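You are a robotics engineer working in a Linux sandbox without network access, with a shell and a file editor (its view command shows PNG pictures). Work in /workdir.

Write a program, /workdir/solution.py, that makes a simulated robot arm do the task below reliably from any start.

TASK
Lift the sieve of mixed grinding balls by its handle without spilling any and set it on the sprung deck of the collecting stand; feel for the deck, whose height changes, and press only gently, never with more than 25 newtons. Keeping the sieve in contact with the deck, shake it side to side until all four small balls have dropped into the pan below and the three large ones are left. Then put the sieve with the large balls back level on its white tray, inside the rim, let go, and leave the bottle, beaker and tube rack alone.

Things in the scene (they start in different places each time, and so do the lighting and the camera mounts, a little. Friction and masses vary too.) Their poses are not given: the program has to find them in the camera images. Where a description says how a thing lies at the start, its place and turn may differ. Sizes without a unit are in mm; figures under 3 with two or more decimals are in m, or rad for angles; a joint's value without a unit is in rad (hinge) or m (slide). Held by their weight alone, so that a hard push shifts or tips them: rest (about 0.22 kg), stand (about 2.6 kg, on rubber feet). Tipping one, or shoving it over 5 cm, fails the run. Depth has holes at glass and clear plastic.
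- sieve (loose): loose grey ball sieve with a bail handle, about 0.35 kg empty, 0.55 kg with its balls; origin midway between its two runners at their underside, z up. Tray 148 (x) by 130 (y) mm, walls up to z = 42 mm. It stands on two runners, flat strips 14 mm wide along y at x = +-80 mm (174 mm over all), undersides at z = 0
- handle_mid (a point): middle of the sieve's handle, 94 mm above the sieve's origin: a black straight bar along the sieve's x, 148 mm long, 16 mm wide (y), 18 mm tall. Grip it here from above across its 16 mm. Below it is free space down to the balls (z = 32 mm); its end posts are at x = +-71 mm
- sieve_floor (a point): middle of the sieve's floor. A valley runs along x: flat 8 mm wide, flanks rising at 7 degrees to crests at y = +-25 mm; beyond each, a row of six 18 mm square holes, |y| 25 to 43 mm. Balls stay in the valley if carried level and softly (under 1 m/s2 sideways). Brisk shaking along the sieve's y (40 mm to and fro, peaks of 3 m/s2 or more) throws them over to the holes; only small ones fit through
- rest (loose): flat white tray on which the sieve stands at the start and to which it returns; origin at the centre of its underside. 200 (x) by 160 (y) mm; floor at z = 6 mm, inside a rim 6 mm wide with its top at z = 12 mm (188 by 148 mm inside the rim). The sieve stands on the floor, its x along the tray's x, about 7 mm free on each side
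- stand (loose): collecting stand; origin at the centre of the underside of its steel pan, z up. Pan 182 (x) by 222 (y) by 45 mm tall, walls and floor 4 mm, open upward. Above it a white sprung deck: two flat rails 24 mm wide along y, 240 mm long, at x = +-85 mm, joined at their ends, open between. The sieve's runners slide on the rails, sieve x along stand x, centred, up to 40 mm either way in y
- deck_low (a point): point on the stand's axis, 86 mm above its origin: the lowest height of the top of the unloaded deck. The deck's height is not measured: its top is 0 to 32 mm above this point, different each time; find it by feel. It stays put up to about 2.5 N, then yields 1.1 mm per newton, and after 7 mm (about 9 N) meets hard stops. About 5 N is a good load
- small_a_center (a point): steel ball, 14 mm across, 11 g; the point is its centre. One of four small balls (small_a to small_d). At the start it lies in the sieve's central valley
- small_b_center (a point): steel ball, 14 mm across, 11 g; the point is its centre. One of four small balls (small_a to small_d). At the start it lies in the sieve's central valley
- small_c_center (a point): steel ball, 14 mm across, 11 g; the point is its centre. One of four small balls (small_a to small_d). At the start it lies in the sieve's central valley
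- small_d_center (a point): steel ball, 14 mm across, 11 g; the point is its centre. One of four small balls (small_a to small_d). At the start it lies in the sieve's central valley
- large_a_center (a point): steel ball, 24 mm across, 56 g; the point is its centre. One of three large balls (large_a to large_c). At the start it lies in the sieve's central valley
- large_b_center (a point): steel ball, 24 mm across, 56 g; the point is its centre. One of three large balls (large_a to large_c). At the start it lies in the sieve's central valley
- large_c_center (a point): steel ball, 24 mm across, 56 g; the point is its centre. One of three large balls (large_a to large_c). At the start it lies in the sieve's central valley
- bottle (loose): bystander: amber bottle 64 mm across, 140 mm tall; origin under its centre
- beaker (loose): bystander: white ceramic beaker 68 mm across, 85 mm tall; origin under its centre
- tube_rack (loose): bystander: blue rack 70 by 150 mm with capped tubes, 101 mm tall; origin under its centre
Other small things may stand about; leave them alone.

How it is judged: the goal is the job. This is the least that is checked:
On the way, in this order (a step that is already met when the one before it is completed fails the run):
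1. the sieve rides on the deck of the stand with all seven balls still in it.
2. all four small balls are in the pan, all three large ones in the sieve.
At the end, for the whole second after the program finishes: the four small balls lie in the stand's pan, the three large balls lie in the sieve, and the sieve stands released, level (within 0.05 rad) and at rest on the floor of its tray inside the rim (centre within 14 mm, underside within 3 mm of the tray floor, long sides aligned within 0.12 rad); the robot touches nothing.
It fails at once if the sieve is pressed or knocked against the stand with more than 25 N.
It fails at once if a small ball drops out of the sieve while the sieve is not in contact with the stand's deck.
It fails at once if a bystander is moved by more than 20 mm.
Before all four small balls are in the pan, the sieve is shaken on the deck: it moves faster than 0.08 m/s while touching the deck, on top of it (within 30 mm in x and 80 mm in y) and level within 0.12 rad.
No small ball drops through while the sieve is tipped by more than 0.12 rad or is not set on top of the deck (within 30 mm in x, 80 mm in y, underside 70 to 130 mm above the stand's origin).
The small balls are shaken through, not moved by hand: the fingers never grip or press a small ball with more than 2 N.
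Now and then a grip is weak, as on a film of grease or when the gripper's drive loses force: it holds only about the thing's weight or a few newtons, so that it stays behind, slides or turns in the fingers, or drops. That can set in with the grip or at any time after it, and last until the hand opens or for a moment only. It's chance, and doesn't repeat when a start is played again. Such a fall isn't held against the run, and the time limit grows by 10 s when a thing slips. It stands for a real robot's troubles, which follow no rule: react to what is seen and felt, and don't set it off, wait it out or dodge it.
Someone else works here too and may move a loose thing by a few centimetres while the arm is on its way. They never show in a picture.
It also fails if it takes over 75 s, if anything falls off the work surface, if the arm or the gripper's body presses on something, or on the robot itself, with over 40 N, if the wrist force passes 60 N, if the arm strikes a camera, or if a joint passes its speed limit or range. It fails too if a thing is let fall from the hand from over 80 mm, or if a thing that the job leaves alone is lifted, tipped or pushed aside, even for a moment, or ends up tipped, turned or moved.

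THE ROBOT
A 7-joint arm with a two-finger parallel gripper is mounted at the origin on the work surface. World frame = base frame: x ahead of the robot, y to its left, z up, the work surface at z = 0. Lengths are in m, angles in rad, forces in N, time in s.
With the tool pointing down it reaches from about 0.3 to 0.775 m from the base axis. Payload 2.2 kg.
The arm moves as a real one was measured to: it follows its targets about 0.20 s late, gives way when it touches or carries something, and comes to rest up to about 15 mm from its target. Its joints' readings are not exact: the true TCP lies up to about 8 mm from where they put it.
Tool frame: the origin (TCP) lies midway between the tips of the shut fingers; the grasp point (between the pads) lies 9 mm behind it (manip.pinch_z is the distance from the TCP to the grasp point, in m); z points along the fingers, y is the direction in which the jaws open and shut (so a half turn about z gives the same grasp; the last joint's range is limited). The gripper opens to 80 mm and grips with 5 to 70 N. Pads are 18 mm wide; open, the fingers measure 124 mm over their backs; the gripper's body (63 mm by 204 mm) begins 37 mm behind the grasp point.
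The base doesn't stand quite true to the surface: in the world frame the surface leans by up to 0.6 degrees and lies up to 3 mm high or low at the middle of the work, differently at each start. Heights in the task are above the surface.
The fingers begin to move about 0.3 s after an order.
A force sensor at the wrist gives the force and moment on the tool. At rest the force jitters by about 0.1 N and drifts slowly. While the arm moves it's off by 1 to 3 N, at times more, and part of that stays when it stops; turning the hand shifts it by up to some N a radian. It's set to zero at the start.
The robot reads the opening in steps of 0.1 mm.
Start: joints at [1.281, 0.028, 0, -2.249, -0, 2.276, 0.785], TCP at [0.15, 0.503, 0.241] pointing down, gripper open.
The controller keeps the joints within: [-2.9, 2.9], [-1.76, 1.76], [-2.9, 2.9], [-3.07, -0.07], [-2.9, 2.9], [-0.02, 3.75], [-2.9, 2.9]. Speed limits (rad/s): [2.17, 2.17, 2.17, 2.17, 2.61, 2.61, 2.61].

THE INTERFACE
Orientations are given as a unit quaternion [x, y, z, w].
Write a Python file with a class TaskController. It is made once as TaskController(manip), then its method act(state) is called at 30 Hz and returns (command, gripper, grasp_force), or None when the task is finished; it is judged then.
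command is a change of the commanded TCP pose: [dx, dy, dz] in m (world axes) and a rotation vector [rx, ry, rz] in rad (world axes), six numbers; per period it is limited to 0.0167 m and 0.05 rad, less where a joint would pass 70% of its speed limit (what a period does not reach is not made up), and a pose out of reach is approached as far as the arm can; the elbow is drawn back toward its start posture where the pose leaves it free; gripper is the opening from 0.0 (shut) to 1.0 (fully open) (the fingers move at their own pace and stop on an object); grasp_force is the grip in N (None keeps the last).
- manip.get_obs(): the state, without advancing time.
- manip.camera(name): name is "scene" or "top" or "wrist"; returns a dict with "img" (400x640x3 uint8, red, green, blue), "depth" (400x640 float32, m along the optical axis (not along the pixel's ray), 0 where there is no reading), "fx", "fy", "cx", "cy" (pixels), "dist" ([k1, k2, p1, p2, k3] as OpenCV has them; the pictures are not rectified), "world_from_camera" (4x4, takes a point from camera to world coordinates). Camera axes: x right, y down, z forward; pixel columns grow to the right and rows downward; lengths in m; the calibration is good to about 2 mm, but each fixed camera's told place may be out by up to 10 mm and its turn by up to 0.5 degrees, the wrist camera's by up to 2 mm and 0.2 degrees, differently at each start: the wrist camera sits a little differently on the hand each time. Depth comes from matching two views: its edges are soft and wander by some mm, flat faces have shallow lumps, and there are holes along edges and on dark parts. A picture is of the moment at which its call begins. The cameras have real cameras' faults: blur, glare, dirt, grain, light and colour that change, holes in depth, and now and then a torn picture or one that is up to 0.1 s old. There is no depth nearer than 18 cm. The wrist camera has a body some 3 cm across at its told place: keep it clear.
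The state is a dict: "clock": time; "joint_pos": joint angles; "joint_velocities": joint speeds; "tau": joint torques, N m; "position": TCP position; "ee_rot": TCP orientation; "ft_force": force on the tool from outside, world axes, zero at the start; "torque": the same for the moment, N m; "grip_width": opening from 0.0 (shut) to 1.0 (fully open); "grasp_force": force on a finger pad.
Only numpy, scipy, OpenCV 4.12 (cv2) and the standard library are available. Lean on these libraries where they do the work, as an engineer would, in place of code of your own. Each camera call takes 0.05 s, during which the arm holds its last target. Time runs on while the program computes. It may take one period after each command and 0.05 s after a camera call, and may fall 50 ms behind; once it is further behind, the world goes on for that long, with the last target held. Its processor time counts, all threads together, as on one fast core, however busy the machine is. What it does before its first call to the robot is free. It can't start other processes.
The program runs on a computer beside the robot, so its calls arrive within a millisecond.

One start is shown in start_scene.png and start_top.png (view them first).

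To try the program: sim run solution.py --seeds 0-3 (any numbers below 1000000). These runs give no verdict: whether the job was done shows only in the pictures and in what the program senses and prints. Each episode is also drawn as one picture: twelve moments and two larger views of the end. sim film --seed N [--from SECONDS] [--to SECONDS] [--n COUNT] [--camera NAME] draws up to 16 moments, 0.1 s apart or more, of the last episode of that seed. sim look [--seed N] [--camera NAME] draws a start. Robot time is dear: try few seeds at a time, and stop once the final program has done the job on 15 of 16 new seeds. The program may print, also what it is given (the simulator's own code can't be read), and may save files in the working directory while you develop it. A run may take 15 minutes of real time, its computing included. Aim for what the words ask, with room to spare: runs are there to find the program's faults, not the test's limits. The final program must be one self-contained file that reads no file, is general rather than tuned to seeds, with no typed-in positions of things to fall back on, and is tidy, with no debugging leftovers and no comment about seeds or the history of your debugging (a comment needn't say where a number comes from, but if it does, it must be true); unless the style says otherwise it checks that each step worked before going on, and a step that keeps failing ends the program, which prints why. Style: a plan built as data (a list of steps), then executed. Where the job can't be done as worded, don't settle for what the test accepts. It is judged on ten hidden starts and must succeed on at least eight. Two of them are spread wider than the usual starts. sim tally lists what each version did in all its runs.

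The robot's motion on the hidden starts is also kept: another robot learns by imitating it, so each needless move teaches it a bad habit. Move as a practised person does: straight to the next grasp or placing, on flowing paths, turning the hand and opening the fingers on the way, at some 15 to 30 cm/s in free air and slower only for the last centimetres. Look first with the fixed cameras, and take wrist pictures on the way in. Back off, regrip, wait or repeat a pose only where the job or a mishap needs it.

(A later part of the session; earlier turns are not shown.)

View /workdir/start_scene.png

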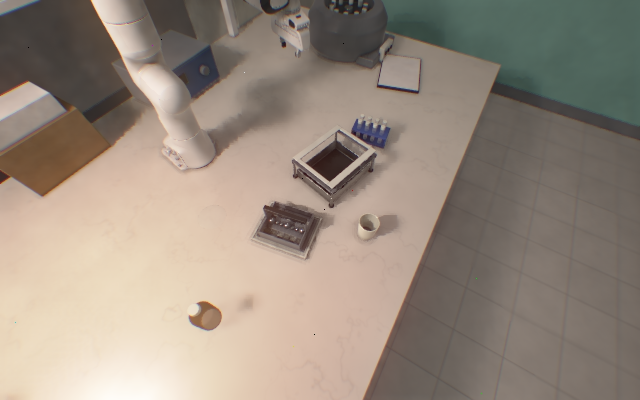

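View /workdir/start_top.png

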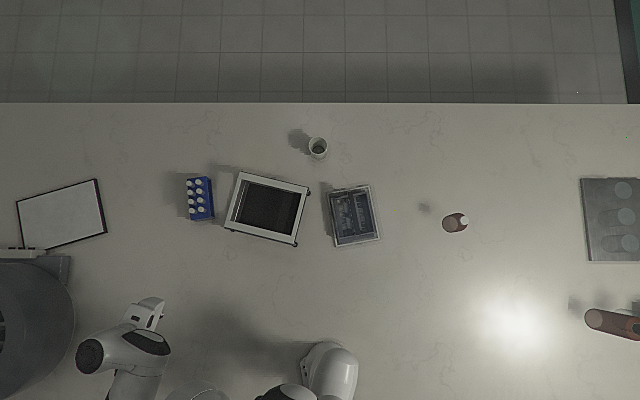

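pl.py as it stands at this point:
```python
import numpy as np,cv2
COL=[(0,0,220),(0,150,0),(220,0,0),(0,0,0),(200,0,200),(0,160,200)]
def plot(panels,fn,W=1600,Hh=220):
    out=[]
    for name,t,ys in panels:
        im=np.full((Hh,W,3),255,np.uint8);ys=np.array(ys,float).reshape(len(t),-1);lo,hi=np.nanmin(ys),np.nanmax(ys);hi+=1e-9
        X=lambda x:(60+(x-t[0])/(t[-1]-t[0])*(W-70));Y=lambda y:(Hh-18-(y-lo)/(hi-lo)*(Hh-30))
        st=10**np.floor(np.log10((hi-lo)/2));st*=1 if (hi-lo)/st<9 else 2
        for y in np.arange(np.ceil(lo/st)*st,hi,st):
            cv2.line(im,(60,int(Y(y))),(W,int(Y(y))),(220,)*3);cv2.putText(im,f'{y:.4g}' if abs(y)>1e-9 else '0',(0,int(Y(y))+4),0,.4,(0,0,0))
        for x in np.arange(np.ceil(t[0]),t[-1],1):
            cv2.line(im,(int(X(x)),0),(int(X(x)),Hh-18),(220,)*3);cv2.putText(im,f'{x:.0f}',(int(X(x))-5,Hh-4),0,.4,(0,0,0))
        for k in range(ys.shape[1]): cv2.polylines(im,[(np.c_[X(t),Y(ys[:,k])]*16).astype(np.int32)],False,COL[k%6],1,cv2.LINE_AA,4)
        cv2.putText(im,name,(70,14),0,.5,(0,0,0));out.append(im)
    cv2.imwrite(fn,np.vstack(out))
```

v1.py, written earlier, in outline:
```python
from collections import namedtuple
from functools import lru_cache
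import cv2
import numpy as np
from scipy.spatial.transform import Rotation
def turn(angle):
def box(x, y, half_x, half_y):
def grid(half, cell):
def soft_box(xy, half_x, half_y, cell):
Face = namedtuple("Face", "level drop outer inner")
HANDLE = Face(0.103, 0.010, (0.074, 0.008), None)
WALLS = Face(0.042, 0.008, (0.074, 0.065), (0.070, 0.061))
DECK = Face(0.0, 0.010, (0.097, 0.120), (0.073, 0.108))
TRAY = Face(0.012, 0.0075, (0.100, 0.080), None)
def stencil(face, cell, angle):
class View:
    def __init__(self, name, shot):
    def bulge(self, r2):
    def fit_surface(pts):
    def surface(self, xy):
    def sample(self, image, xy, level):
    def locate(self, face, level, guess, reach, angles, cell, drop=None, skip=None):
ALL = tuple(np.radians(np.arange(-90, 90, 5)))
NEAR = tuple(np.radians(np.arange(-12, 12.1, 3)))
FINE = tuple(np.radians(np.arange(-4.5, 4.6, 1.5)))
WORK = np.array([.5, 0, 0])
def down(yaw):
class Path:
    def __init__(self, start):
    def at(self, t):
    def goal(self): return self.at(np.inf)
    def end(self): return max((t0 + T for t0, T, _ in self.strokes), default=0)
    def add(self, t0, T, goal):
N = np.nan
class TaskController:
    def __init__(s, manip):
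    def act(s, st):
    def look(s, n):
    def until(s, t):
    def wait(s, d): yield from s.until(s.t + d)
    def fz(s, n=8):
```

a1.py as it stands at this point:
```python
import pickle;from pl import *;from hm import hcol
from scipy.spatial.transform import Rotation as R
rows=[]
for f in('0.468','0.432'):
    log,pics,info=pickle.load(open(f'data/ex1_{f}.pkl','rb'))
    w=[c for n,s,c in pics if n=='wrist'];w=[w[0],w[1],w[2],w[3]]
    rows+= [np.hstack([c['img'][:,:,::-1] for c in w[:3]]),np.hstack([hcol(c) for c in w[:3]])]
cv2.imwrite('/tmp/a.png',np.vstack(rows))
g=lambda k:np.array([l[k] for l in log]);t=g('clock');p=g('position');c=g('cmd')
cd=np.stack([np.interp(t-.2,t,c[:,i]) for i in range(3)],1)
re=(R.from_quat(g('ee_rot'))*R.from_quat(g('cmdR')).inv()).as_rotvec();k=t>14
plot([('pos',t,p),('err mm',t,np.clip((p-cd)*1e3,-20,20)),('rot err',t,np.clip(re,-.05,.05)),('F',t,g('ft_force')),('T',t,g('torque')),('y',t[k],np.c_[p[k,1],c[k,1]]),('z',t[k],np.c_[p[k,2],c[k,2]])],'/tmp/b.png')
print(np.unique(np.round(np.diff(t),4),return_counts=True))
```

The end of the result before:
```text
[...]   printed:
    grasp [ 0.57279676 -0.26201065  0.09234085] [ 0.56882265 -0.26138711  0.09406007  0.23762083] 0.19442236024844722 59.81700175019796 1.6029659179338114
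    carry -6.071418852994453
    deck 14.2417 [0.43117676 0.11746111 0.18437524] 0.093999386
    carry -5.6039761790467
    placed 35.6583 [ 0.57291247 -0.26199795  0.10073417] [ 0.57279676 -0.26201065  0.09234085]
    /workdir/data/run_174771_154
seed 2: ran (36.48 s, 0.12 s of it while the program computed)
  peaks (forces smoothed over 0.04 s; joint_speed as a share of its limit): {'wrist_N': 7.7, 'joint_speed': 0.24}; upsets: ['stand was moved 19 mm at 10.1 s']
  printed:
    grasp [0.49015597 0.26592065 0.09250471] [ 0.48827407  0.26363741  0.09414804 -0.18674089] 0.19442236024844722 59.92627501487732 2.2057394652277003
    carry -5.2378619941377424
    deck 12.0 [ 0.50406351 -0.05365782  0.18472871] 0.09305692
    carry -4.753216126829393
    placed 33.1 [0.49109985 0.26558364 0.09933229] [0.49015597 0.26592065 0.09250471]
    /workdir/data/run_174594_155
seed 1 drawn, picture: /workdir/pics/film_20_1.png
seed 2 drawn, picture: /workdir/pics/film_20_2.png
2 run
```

```bash
cd /workdir; cat > an.py <<'E'
import pickle,glob,sys;from pl import *
from scipy.spatial.transform import Rotation as R
def load(d):
    d=glob.glob(f'data/run_{d}*')[0]
    return pickle.load(open(d+'/log.pkl','rb')),[pickle.load(open(f,'rb')) for f in sorted(glob.glob(d+'/p*.pkl'))]
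def sheet(ims,fn,n=4,f=.75):
    ims=[cv2.resize(i,None,fx=f,fy=f,interpolation=cv2.INTER_AREA) for i in ims]
    while len(ims)%n: ims.append(ims[0]*0)
    cv2.imwrite(fn,np.vstack([np.hstack(ims[i:i+n]) for i in range(0,len(ims),n)]))
def lab(im,t): im=np.ascontiguousarray(im);cv2.putText(im,str(t),(5,22),0,.8,(0,255,255),2);return im
def bright(c):
    im=c['img'][:,:,::-1].astype(float);return np.clip(im*230/np.percentile(im,97),0,255).astype(np.uint8)
def plots(log,fn,a=0,b=99):
    log=[l for l in log if a<=l['clock']<=b]
    g=lambda k:np.array([l[k] for l in log]);t=g('clock');p=g('position')
    Rr=R.from_quat(g('ee_rot'));z=Rr.apply([0,0,1])
    plot([('xy',t,p[:,:2]-p[:,:2].mean(0)),('z',t,p[:,2]),('speed',t,np.linalg.norm(np.gradient(p,t,axis=0),axis=1)),('tilt',t,z[:,:2]),('F',t,g('ft_force')),('T tool',t,Rr.inv().apply(g('torque'))),('grip',t,np.c_[np.minimum(g('grip_width')*80,25),g('grasp_force')/3])],fn,Hh=190)
if __name__=='__main__':
    log,pics=load(sys.argv[1]);a,b=map(float,sys.argv[2:4]) if len(sys.argv)>2 else (0,99)
    w=[lab(bright(c),round(o['clock'],1)) for n,o,c in pics if n=='wrist' and a<=o['clock']<=b]
    sheet(w,'/tmp/a.png',6 if len(w)>16 else 4,.5 if len(w)>16 else .7);plots(log,'/tmp/b.png',a,b)
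E
python3 an.py 174771
```

View /tmp/a.png

View /tmp/b.png

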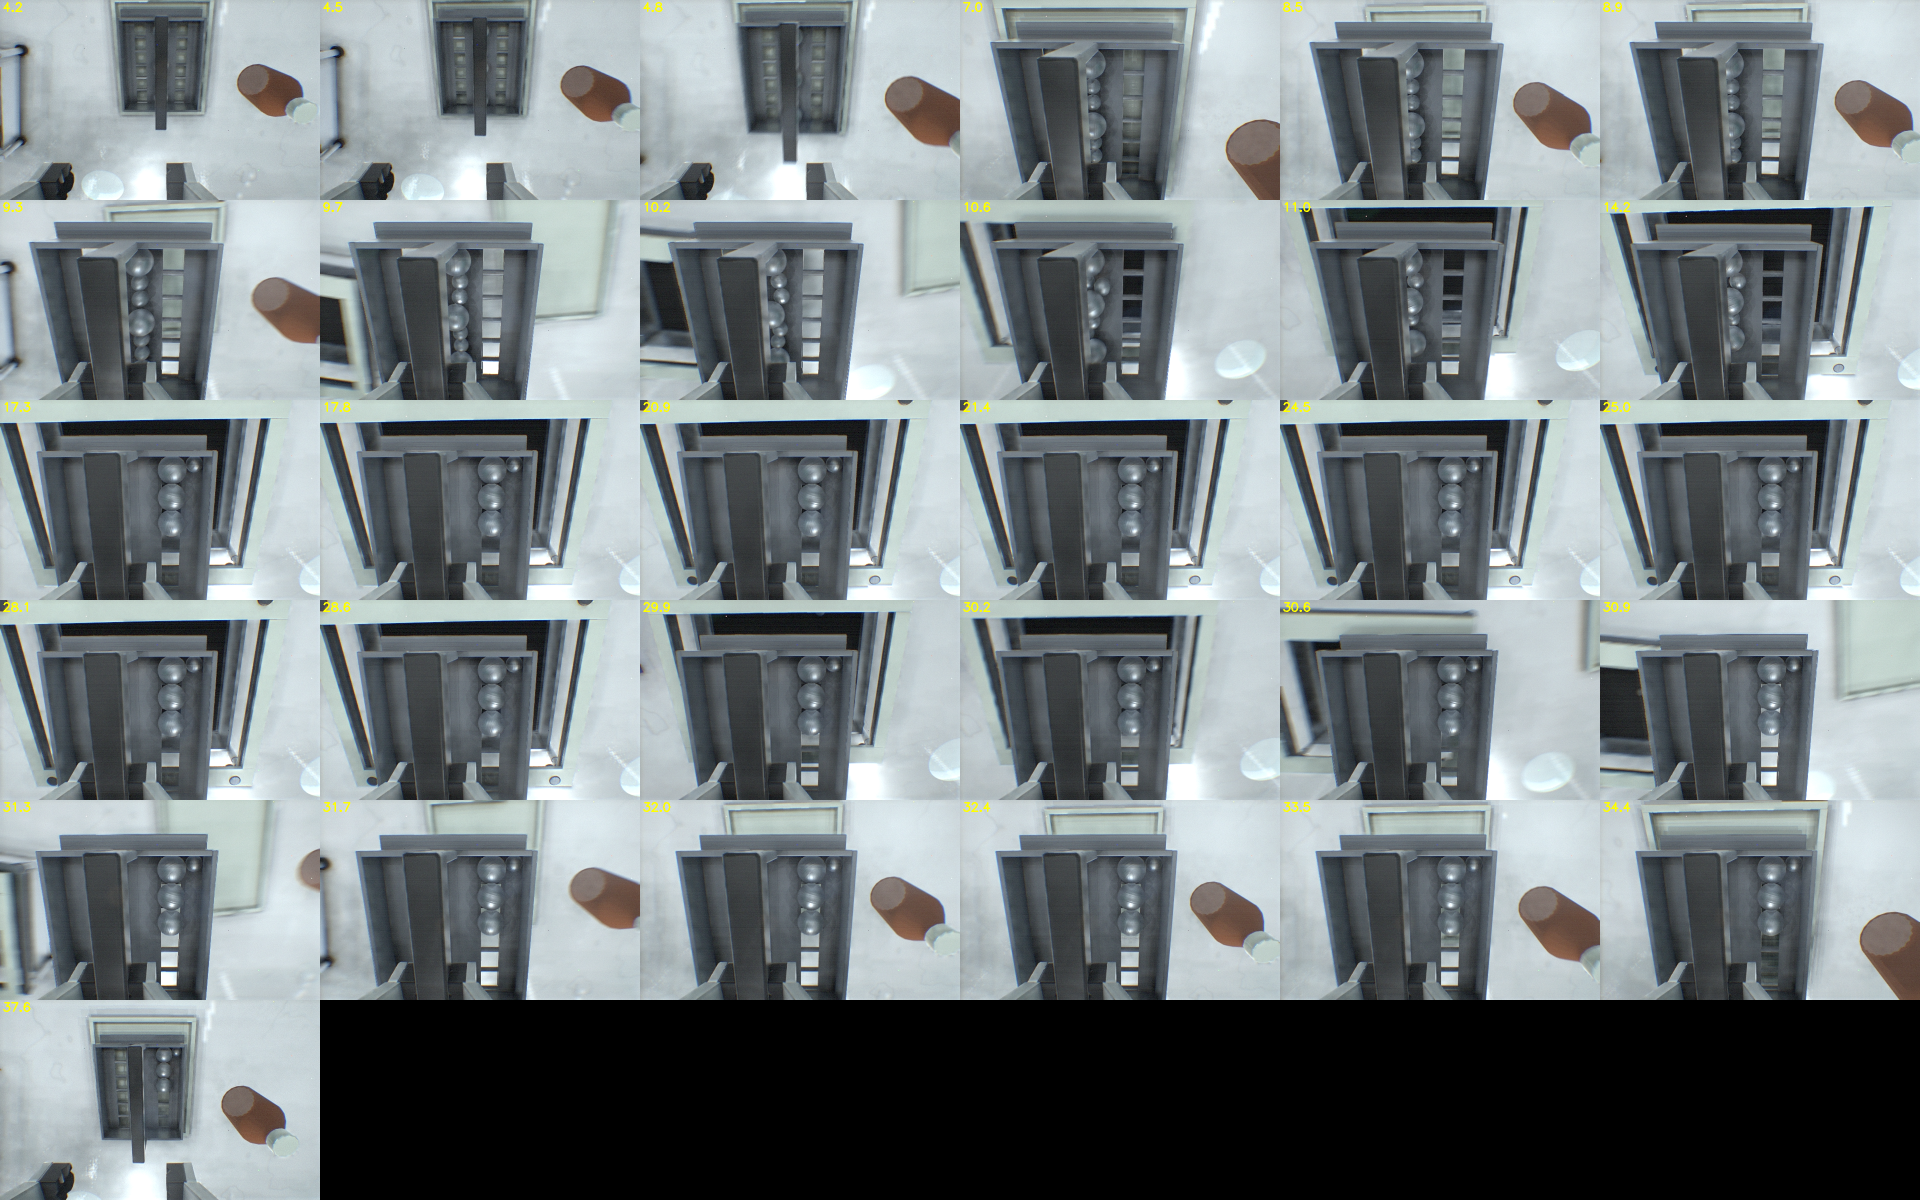

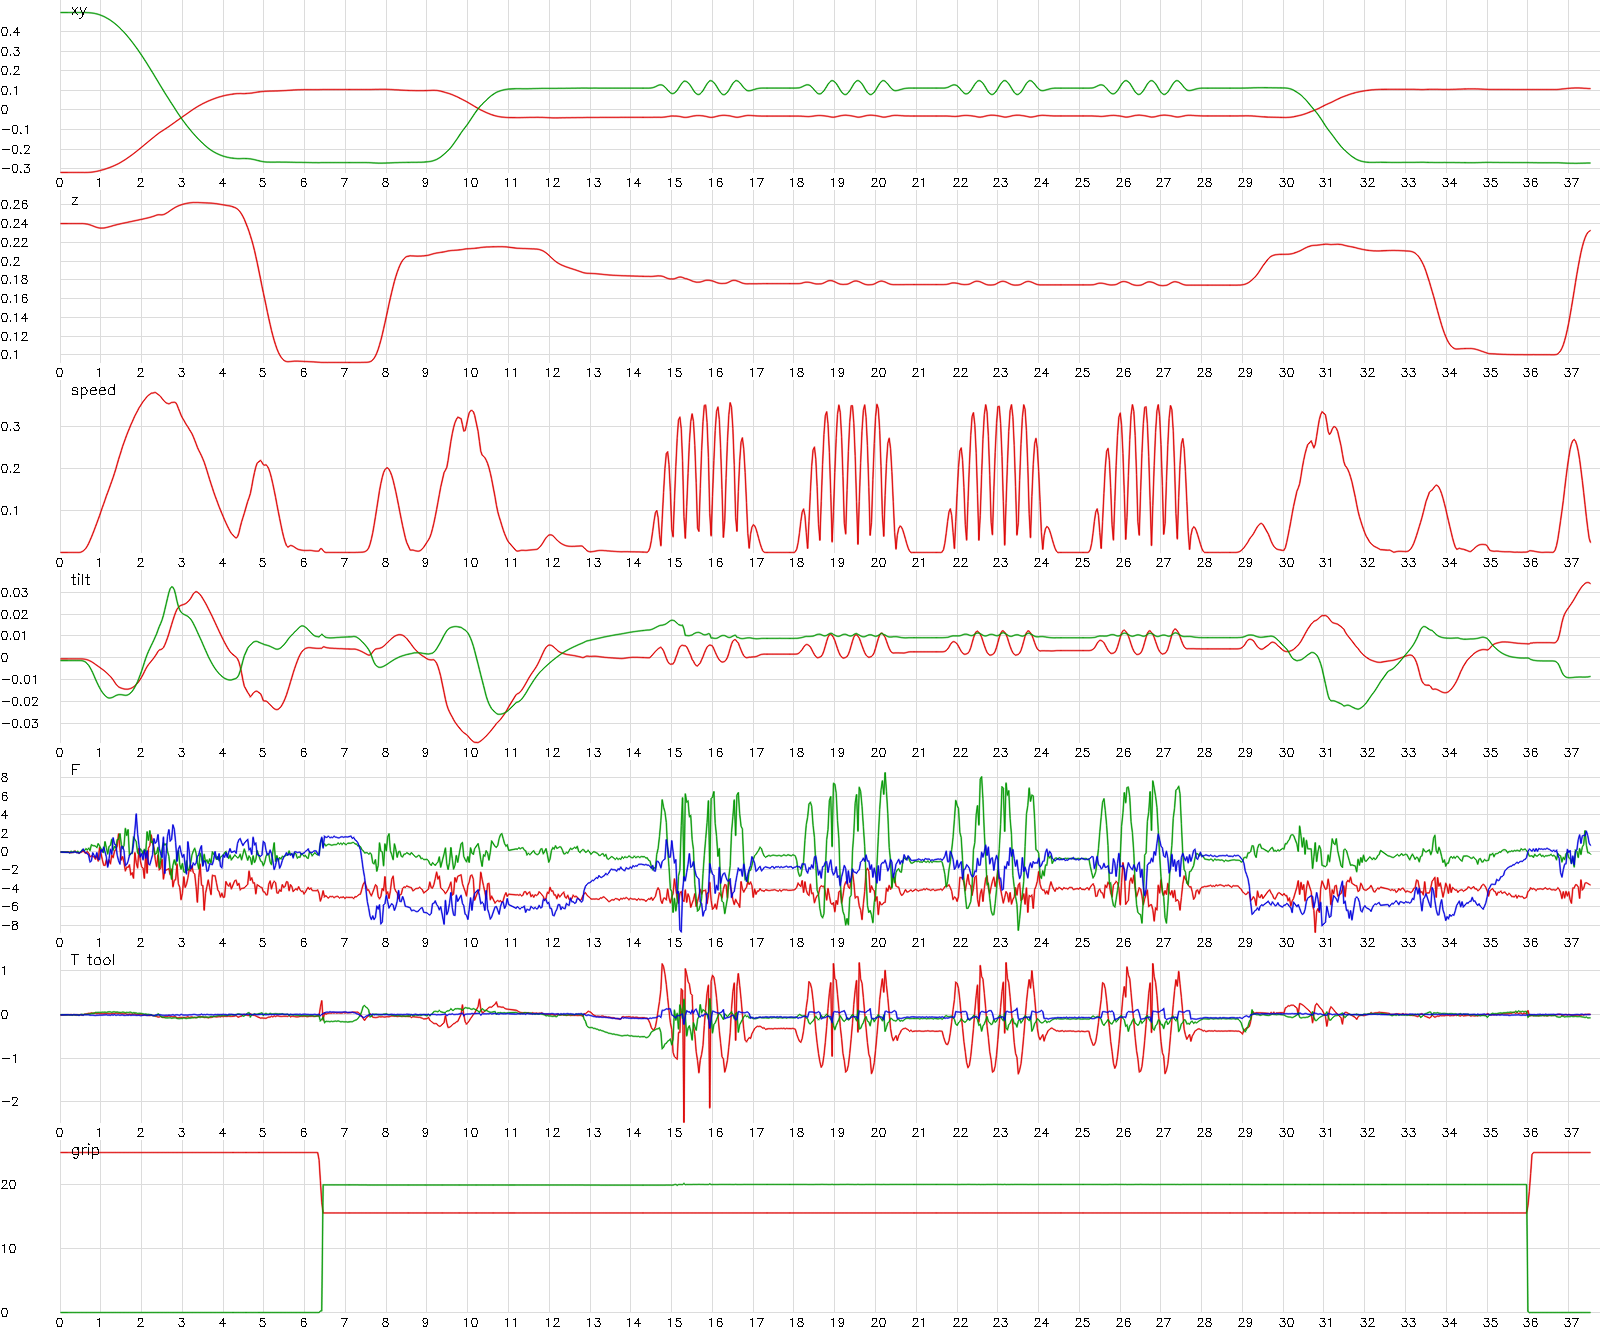

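```bash
cd /workdir; python3 an.py 174594; sim film --seed 2 --from 9.3 --to 11.5 --n 12 --camera wrist; python3 - <<'E'
import sys;sys.path.insert(0,'.')
from an import *;from v1 import *
np.set_printoptions(precision=4,suppress=True,linewidth=200)
for d,stand,deck,tray in(('174771',[.432,.117,-.039],.102,[.570,-.264,.24]),('174594',[.5035,-.053,-.21],.1,[.49,.265,-.185])):
    log,pics=load(d)
    for n,o,c in pics:
        if o['clock']<5: continue
        v=View(n,c);cell=.002 if n=='wrist' else .003;dr=None if n=='wrist' else .025
        a=v.locate(DECK,deck,np.array(stand),.035,FINE,cell,drop=dr or .015);b=v.locate(TRAY,.012,np.array(tray),.035,FINE,cell)
        print(n[:3],round(o['clock'],1),o['position'],v.plane*1e3,'|',np.r_[a[0],a[1:]],'|',np.r_[b[0],b[1:3]])
E
```

View /tmp/a.png

```text
picture: /workdir/pics/part_1_2.png
wri 7.0 [ 0.5728 -0.262   0.0923] [  4.2583 -14.7447  -3.8204] | [ 0.3967  0.0844 -0.1175  0.      0.      0.102 ] | [ 0.5885 -0.2617  0.247   0.948   0.1911]
wri 8.5 [ 0.5683 -0.2612  0.2054] [  4.4772 -15.6594  -3.6365] | [ 0.3967  0.0844 -0.1175  0.      0.      0.102 ] | [ 0.5801 -0.2952  0.2384  0.6299  0.3243]
wri 8.9 [ 0.5672 -0.2598  0.2062] [  4.5393 -15.6289  -3.5296] | [ 0.3967  0.0844 -0.1175  0.      0.      0.102 ] | [ 0.5794 -0.2937  0.2322  0.5835  0.4083]
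wri 9.3 [ 0.5644 -0.2337  0.2099] [  5.2504 -14.606   -3.3571] | [ 0.4466  0.1324 -0.0652  0.      0.      0.102 ] | [ 0.5742 -0.2666  0.2485  0.9217  0.3832]
wri 9.7 [ 0.5342 -0.1369  0.2124] [ 21.8771 -16.4232 -10.096 ] | [ 0.4461  0.1021 -0.0337  0.8301  0.2728  0.1036] | [ 0.578  -0.2616  0.2514  0.8948  0.445 ]
wri 10.2 [ 0.4863 -0.0122  0.2142] [ 9.566  -6.7709 -1.8224] | [0.4487 0.0823 0.0062 0.8617 0.1873 0.1023] | [ 0.5793 -0.2572  0.2367  0.9689  0.3137]
wri 10.6 [0.4445 0.0801 0.2158] [ 9.8185 -2.5737 -1.136 ] | [ 0.447   0.1044 -0.0315  0.7981  0.2843  0.1023] | [ 0.5308 -0.2554  0.3185  0.      0.0075]
wri 11.0 [0.4299 0.1124 0.2155] [10.314  -1.2985 -1.1714] | [ 0.4488  0.1086 -0.0299  0.8698  0.3105  0.1024] | [ 0.5265 -0.2376  0.1615  0.5     0.    ]
top 11.0 [0.4297 0.1134 0.2152] [-11.7032   5.7665   7.6239] | [ 0.4342  0.1195 -0.0398  0.855   0.4464  0.0947] | [ 0.5575 -0.2436  0.2396  0.4648  0.9962]
sce 11.1 [0.4296 0.1141 0.2149] [-7.7643  2.569   4.3974] | [ 0.4502  0.0955 -0.0516  0.6367  0.6707  0.0987] | [ 0.5723 -0.2647  0.234   0.7217  0.9962]
wri 14.2 [0.4312 0.1175 0.1844] [11.0297 -0.701  -1.593 ] | [ 0.4503  0.1091 -0.0194  0.6764  0.3048  0.1003] | [ 0.5744 -0.2485  0.24    0.      0.    ]
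wri 17.3 [0.4375 0.1177 0.1765] [11.6995  0.02   -1.9398] | [ 0.4484  0.1143 -0.0229  0.7083  0.2824  0.1005] | [ 0.5304 -0.2366  0.3185  0.      0.    ]
wri 17.8 [0.4375 0.1177 0.1765] [10.9764 -0.0536 -1.7441] | [ 0.4483  0.1144 -0.0224  0.7365  0.275   0.1006] | [ 0.5439 -0.2498  0.3185  0.      0.    ]
wri 20.9 [0.4379 0.1175 0.1755] [10.6079 -0.3484 -1.63  ] | [ 0.4488  0.1149 -0.018   0.6694  0.2824  0.0999] | [ 0.5551 -0.2368  0.24    0.      0.    ]
wri 21.4 [0.4379 0.1175 0.1755] [11.5554  0.0296 -1.9096] | [ 0.4489  0.1148 -0.0164  0.6698  0.2836  0.0997] | [ 0.5398 -0.2837  0.24    0.      0.    ]
wri 24.5 [0.438  0.1175 0.1752] [11.1024  0.0305 -1.7794] | [ 0.4498  0.1151 -0.0288  0.6507  0.292   0.0995] | [ 0.5685 -0.2664  0.3185  0.      0.    ]
wri 25.0 [0.438  0.1175 0.1752] [11.1544 -0.1781 -1.7973] | [ 0.4489  0.1154 -0.0154  0.6275  0.2884  0.0995] | [ 0.5995 -0.2835  0.1615  0.      0.    ]
wri 28.1 [0.4382 0.1175 0.1749] [10.57   -0.1441 -1.6384] | [ 0.4491  0.1154 -0.0248  0.6395  0.281   0.0993] | [ 0.5482 -0.2508  0.2924  0.      0.    ]
wri 28.6 [0.4382 0.1175 0.1749] [10.9908 -0.1002 -1.7416] | [ 0.4491  0.1155 -0.0235  0.6269  0.2872  0.0993] | [ 0.6044 -0.2782  0.2662  0.      0.    ]
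top 29.5 [0.4335 0.1195 0.1956] [-12.1037   6.0402   7.7847] | [ 0.4321  0.1235 -0.0533  0.7941  0.5228  0.094 ] | [ 0.5549 -0.2459  0.2151  0.514   0.9961]
sce 29.5 [0.4329 0.1194 0.1988] [-7.5062  2.5866  4.1815] | [ 0.4501  0.1031 -0.0725  0.626   0.708   0.0981] | [ 0.5725 -0.266   0.2239  0.696   0.9974]
wri 29.9 [0.4308 0.1186 0.2077] [11.1502 -0.9847 -1.4347] | [ 0.4483  0.1146 -0.0329  0.8655  0.2977  0.1021] | [ 0.5424 -0.2605  0.2662  0.      0.    ]
wri 30.2 [0.4337 0.1071 0.2089] [10.8202 -1.1773 -1.3697] | [ 0.4475  0.1134 -0.0364  0.7858  0.3117  0.1022] | [ 0.5426 -0.3036  0.24    0.      0.    ]
wri 30.6 [0.4536 0.0459 0.2158] [ 9.7155 -3.9066 -1.0766] | [ 0.4478  0.1122 -0.0317  0.9194  0.396   0.1022] | [ 0.5799 -0.2539  0.2465  0.9371  0.1708]
wri 30.9 [ 0.4852 -0.0475  0.2182] [10.279  -9.2116 -2.2395] | [ 0.4451  0.0941 -0.0175  0.8505  0.1893  0.1022] | [ 0.5785 -0.2584  0.2471  0.9794  0.3842]
wri 31.3 [ 0.5235 -0.1584  0.2186] [  6.3769 -12.4531  -2.2237] | [ 0.4472  0.1051 -0.0406  0.8312  0.1749  0.102 ] | [ 0.5766 -0.2636  0.2528  0.9352  0.4102]
wri 31.7 [ 0.5518 -0.2308  0.2158] [  4.4433 -14.7679  -2.7229] | [ 0.4546  0.1321 -0.0914  0.      0.      0.102 ] | [ 0.5708 -0.2666  0.245   0.9176  0.361 ]
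wri 32.0 [ 0.5675 -0.2598  0.2124] [  3.8438 -15.7236  -3.1758] | [ 0.3967  0.0844 -0.1175  0.      0.      0.102 ] | [ 0.5725 -0.2657  0.2403  0.9088  0.3147]
wri 32.4 [ 0.5734 -0.2606  0.2115] [  4.1434 -15.7797  -3.4076] | [ 0.3967  0.0844 -0.1175  0.      0.      0.102 ] | [ 0.5735 -0.266   0.2393  0.956   0.3079]
top 32.4 [ 0.5737 -0.2605  0.2116] [-13.1047   5.4224   8.1577] | [ 0.4317  0.1225 -0.037   0.8506  0.9379  0.0955] | [ 0.5496 -0.2641  0.1615  0.6432  0.15  ]
sce 32.5 [ 0.5738 -0.2606  0.2117] [-7.1753  2.9394  4.1465] | [ 0.4499  0.1017 -0.0333  0.6851  0.6579  0.0972] | [ 0.5731 -0.2655  0.2296  0.7343  0.5722]
wri 33.5 [ 0.5731 -0.261   0.1896] [  4.1315 -15.4912  -3.5557] | [ 0.3967  0.0844 -0.1175  0.      0.      0.102 ] | [ 0.5728 -0.2654  0.2429  0.9591  0.3378]
wri 34.4 [ 0.5754 -0.2625  0.1071] [  4.9386 -14.7037  -3.9808] | [ 0.3967  0.0844 -0.1175  0.      0.      0.102 ] | [ 0.5716 -0.266   0.2533  0.9314  0.116 ]
wri 37.6 [ 0.5773 -0.2642  0.2334] [  4.0178 -16.0841  -3.6268] | [ 0.3967  0.0844 -0.1175  0.      0.      0.102 ] | [ 0.5737 -0.2663  0.2423  0.9394  0.5589]
wri 5.2 [0.4902 0.2659 0.0925] [20.0823 10.1458 -9.9276] | [ 0.4984 -0.0192 -0.2885  0.      0.      0.1   ] | [ 0.5073  0.26   -0.1857  0.9229  0.1805]
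wri 6.6 [0.4849 0.2625 0.2056] [22.1303  8.7103 -9.8488] | [ 0.5135 -0.0442 -0.1315  0.9035  0.0449  0.1025] | [ 0.4826  0.2298 -0.1762  0.5989  0.2896]
wri 7.0 [0.4847 0.2613 0.2076] [21.7018  8.9294 -9.6993] | [ 0.5141 -0.0455 -0.1315  0.8388  0.0625  0.1026] | [ 0.4928  0.2843 -0.1769  0.7507  0.4015]
wri 7.5 [0.494  0.2405 0.2092] [21.7729  7.9791 -9.5966] | [ 0.505  -0.0519 -0.2016  0.8328  0.1356  0.1027] | [ 0.4914  0.2648 -0.1948  0.9085  0.1863]
wri 7.9 [0.5012 0.1605 0.2107] [ 32.1691  -2.5586 -11.3056] | [ 0.5071 -0.0538 -0.1851  0.947   0.2807  0.1003] | [ 0.5109  0.2576 -0.1969  0.6638  0.3678]
wri 8.3 [0.5018 0.0566 0.2131] [ 38.9965  -0.0375 -13.2219] | [ 0.4994 -0.0817 -0.1859  0.897   0.2551  0.0994] | [ 0.4879  0.2553 -0.1856  0.8588  0.2104]
wri 8.7 [ 0.502  -0.0229  0.2138] [20.8308  0.2555 -8.7957] | [ 0.5023 -0.0548 -0.2118  0.8622  0.2725  0.1024] | [ 0.4848  0.2532 -0.1881  0.9409  0.4402]
wri 9.1 [ 0.5014 -0.0516  0.2143] [19.4049 -2.6107 -9.0035] | [ 0.5009 -0.0546 -0.2038  0.8977  0.3778  0.1027] | [ 0.4828  0.2518 -0.1828  0.9321  0.3687]
top 9.2 [ 0.5016 -0.0526  0.2144] [ 5.0137  8.3826 11.4725] | [ 0.5062 -0.0529 -0.2276  0.8568  0.1887  0.0952] | [ 0.4894  0.2645 -0.1883  0.541   0.9937]
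sce 9.2 [ 0.5018 -0.0531  0.2145] [ 0.1406 14.6357 -4.385 ] | [ 0.4956 -0.0471 -0.2352  0.7316  0.6774  0.099 ] | [ 0.4837  0.2686 -0.2342  0.4888  0.7911]
wri 12.0 [ 0.5041 -0.0537  0.1847] [19.5288 -2.2374 -9.1388] | [ 0.519  -0.0642 -0.2075  0.7231  0.3188  0.1007] | [ 0.4815  0.2514 -0.1819  0.9283  0.2539]
wri 15.1 [ 0.5045 -0.0564  0.1781] [ 23.2766  -1.7324 -10.4629] | [ 0.5177 -0.0622 -0.198   0.7393  0.2904  0.1018] | [ 0.4835  0.2498 -0.2065  0.8982  0.2154]
wri 15.6 [ 0.5045 -0.0564  0.1781] [ 23.574   -1.3407 -10.4769] | [ 0.5178 -0.0623 -0.1981  0.7387  0.291   0.1017] | [ 0.4825  0.2507 -0.1948  0.9194  0.2085]
wri 18.6 [ 0.5049 -0.0565  0.1767] [ 23.5298  -1.6924 -10.5901] | [ 0.5183 -0.0607 -0.1884  0.7326  0.2836  0.1005] | [ 0.4813  0.2509 -0.1949  0.8863  0.2143]
wri 19.2 [ 0.5049 -0.0565  0.1767] [ 22.8628  -1.3669 -10.2756] | [ 0.5181 -0.061  -0.1864  0.7276  0.2851  0.1005] | [ 0.4821  0.2507 -0.1902  0.8895  0.2124]
wri 22.2 [ 0.505  -0.0565  0.1761] [ 24.2614  -1.3996 -10.8302] | [ 0.5184 -0.0609 -0.187   0.7225  0.2836  0.1   ] | [ 0.4831  0.2507 -0.1931  0.8806  0.2114]
wri 22.8 [ 0.505  -0.0565  0.1761] [ 24.8308  -1.3806 -11.0095] | [ 0.5184 -0.0607 -0.1885  0.7301  0.2818  0.0999] | [ 0.4818  0.2508 -0.1905  0.8717  0.2153]
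wri 25.9 [ 0.505  -0.0565  0.176 ] [ 23.7738  -1.6674 -10.671 ] | [ 0.5184 -0.0607 -0.1866  0.7243  0.2833  0.0999] | [ 0.4828  0.2508 -0.1979  0.897   0.2104]
wri 26.4 [ 0.505  -0.0565  0.176 ] [ 24.1276  -1.5534 -10.7958] | [ 0.5185 -0.0605 -0.1877  0.7333  0.2824  0.0999] | [ 0.4829  0.2504 -0.1927  0.9136  0.2104]
top 27.2 [ 0.5059 -0.0516  0.1943] [ 5.3267  8.9766 11.2164] | [ 0.5201 -0.058  -0.2223  0.8423  0.2657  0.0913] | [ 0.4903  0.2641 -0.2112  0.4852  0.9948]
sce 27.3 [ 0.5061 -0.0512  0.1976] [ 0.3931 14.4887 -4.5402] | [ 0.512  -0.0514 -0.2084  0.6442  0.6729  0.0991] | [ 0.4792  0.2697 -0.2149  0.6242  0.7668]
wri 27.7 [ 0.5042 -0.0507  0.2061] [20.5973 -2.948  -9.4569] | [ 0.5186 -0.0601 -0.1992  0.9013  0.2853  0.1025] | [ 0.483   0.2515 -0.1836  0.9306  0.3803]
wri 28.0 [ 0.5038 -0.0363  0.2083] [ 23.8583  -2.0991 -10.3343] | [ 0.5186 -0.0594 -0.1884  0.8642  0.2304  0.102 ] | [ 0.4843  0.2525 -0.1795  0.9353  0.4151]
wri 28.4 [0.5034 0.0253 0.2107] [ 38.8903  -0.1157 -13.7228] | [ 0.5192 -0.0525 -0.1315  0.7792  0.2655  0.0994] | [ 0.4891  0.263  -0.2153  0.8076  0.2195]
wri 28.8 [0.4941 0.1068 0.2127] [ 40.5122  -1.2263 -14.0712] | [ 0.5235 -0.0578 -0.1874  0.9531  0.2423  0.0991] | [ 0.4872  0.2583 -0.1925  0.8781  0.3755]
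wri 29.1 [0.4854 0.1869 0.2178] [24.8115  3.9529 -9.774 ] | [ 0.5225 -0.0573 -0.2043  0.9277  0.2253  0.1019] | [ 0.4915  0.2753 -0.1977  0.6534  0.3263]
wri 29.5 [0.4841 0.2422 0.2158] [22.1156  8.4769 -9.7124] | [ 0.5219 -0.0564 -0.2161  0.8787  0.1222  0.1024] | [ 0.4899  0.264  -0.1799  0.9816  0.4064]
wri 29.8 [0.4864 0.2637 0.2136] [21.9878  9.2715 -9.911 ] | [ 0.5301 -0.0497 -0.1315  0.9391  0.0405  0.1024] | [ 0.4898  0.2659 -0.1797  0.9829  0.3253]
top 29.9 [0.4869 0.2645 0.2133] [ 4.6762  8.5825 11.4824] | [ 0.5199 -0.0577 -0.2129  0.8606  0.9514  0.0942] | [ 0.497   0.2598 -0.2465  0.4958  0.4556]
sce 29.9 [0.4875 0.2649 0.213 ] [ 0.6087 14.1579 -4.7726] | [ 0.509  -0.0508 -0.2086  0.7249  0.9064  0.0993] | [ 0.4804  0.2663 -0.2223  0.5912  0.7332]
wri 30.9 [0.4902 0.2657 0.1894] [ 21.6907   9.7349 -10.1149] | [ 0.5342 -0.0412 -0.1315  0.      0.0104  0.1   ] | [ 0.4835  0.2335 -0.166   0.603   0.3648]
wri 31.9 [0.4928 0.2671 0.1072] [ 20.5579  11.6554 -10.3548] | [ 0.4963 -0.0678 -0.2885  0.      0.      0.1   ] | [ 0.4615  0.267  -0.1525  0.5618  0.0543]
wri 35.1 [0.4947 0.2678 0.2294] [21.5723  8.546  -9.6296] | [ 0.5223 -0.055  -0.2076  0.8919  0.0772  0.1024] | [ 0.4902  0.2653 -0.1816  0.9825  0.6178]
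```

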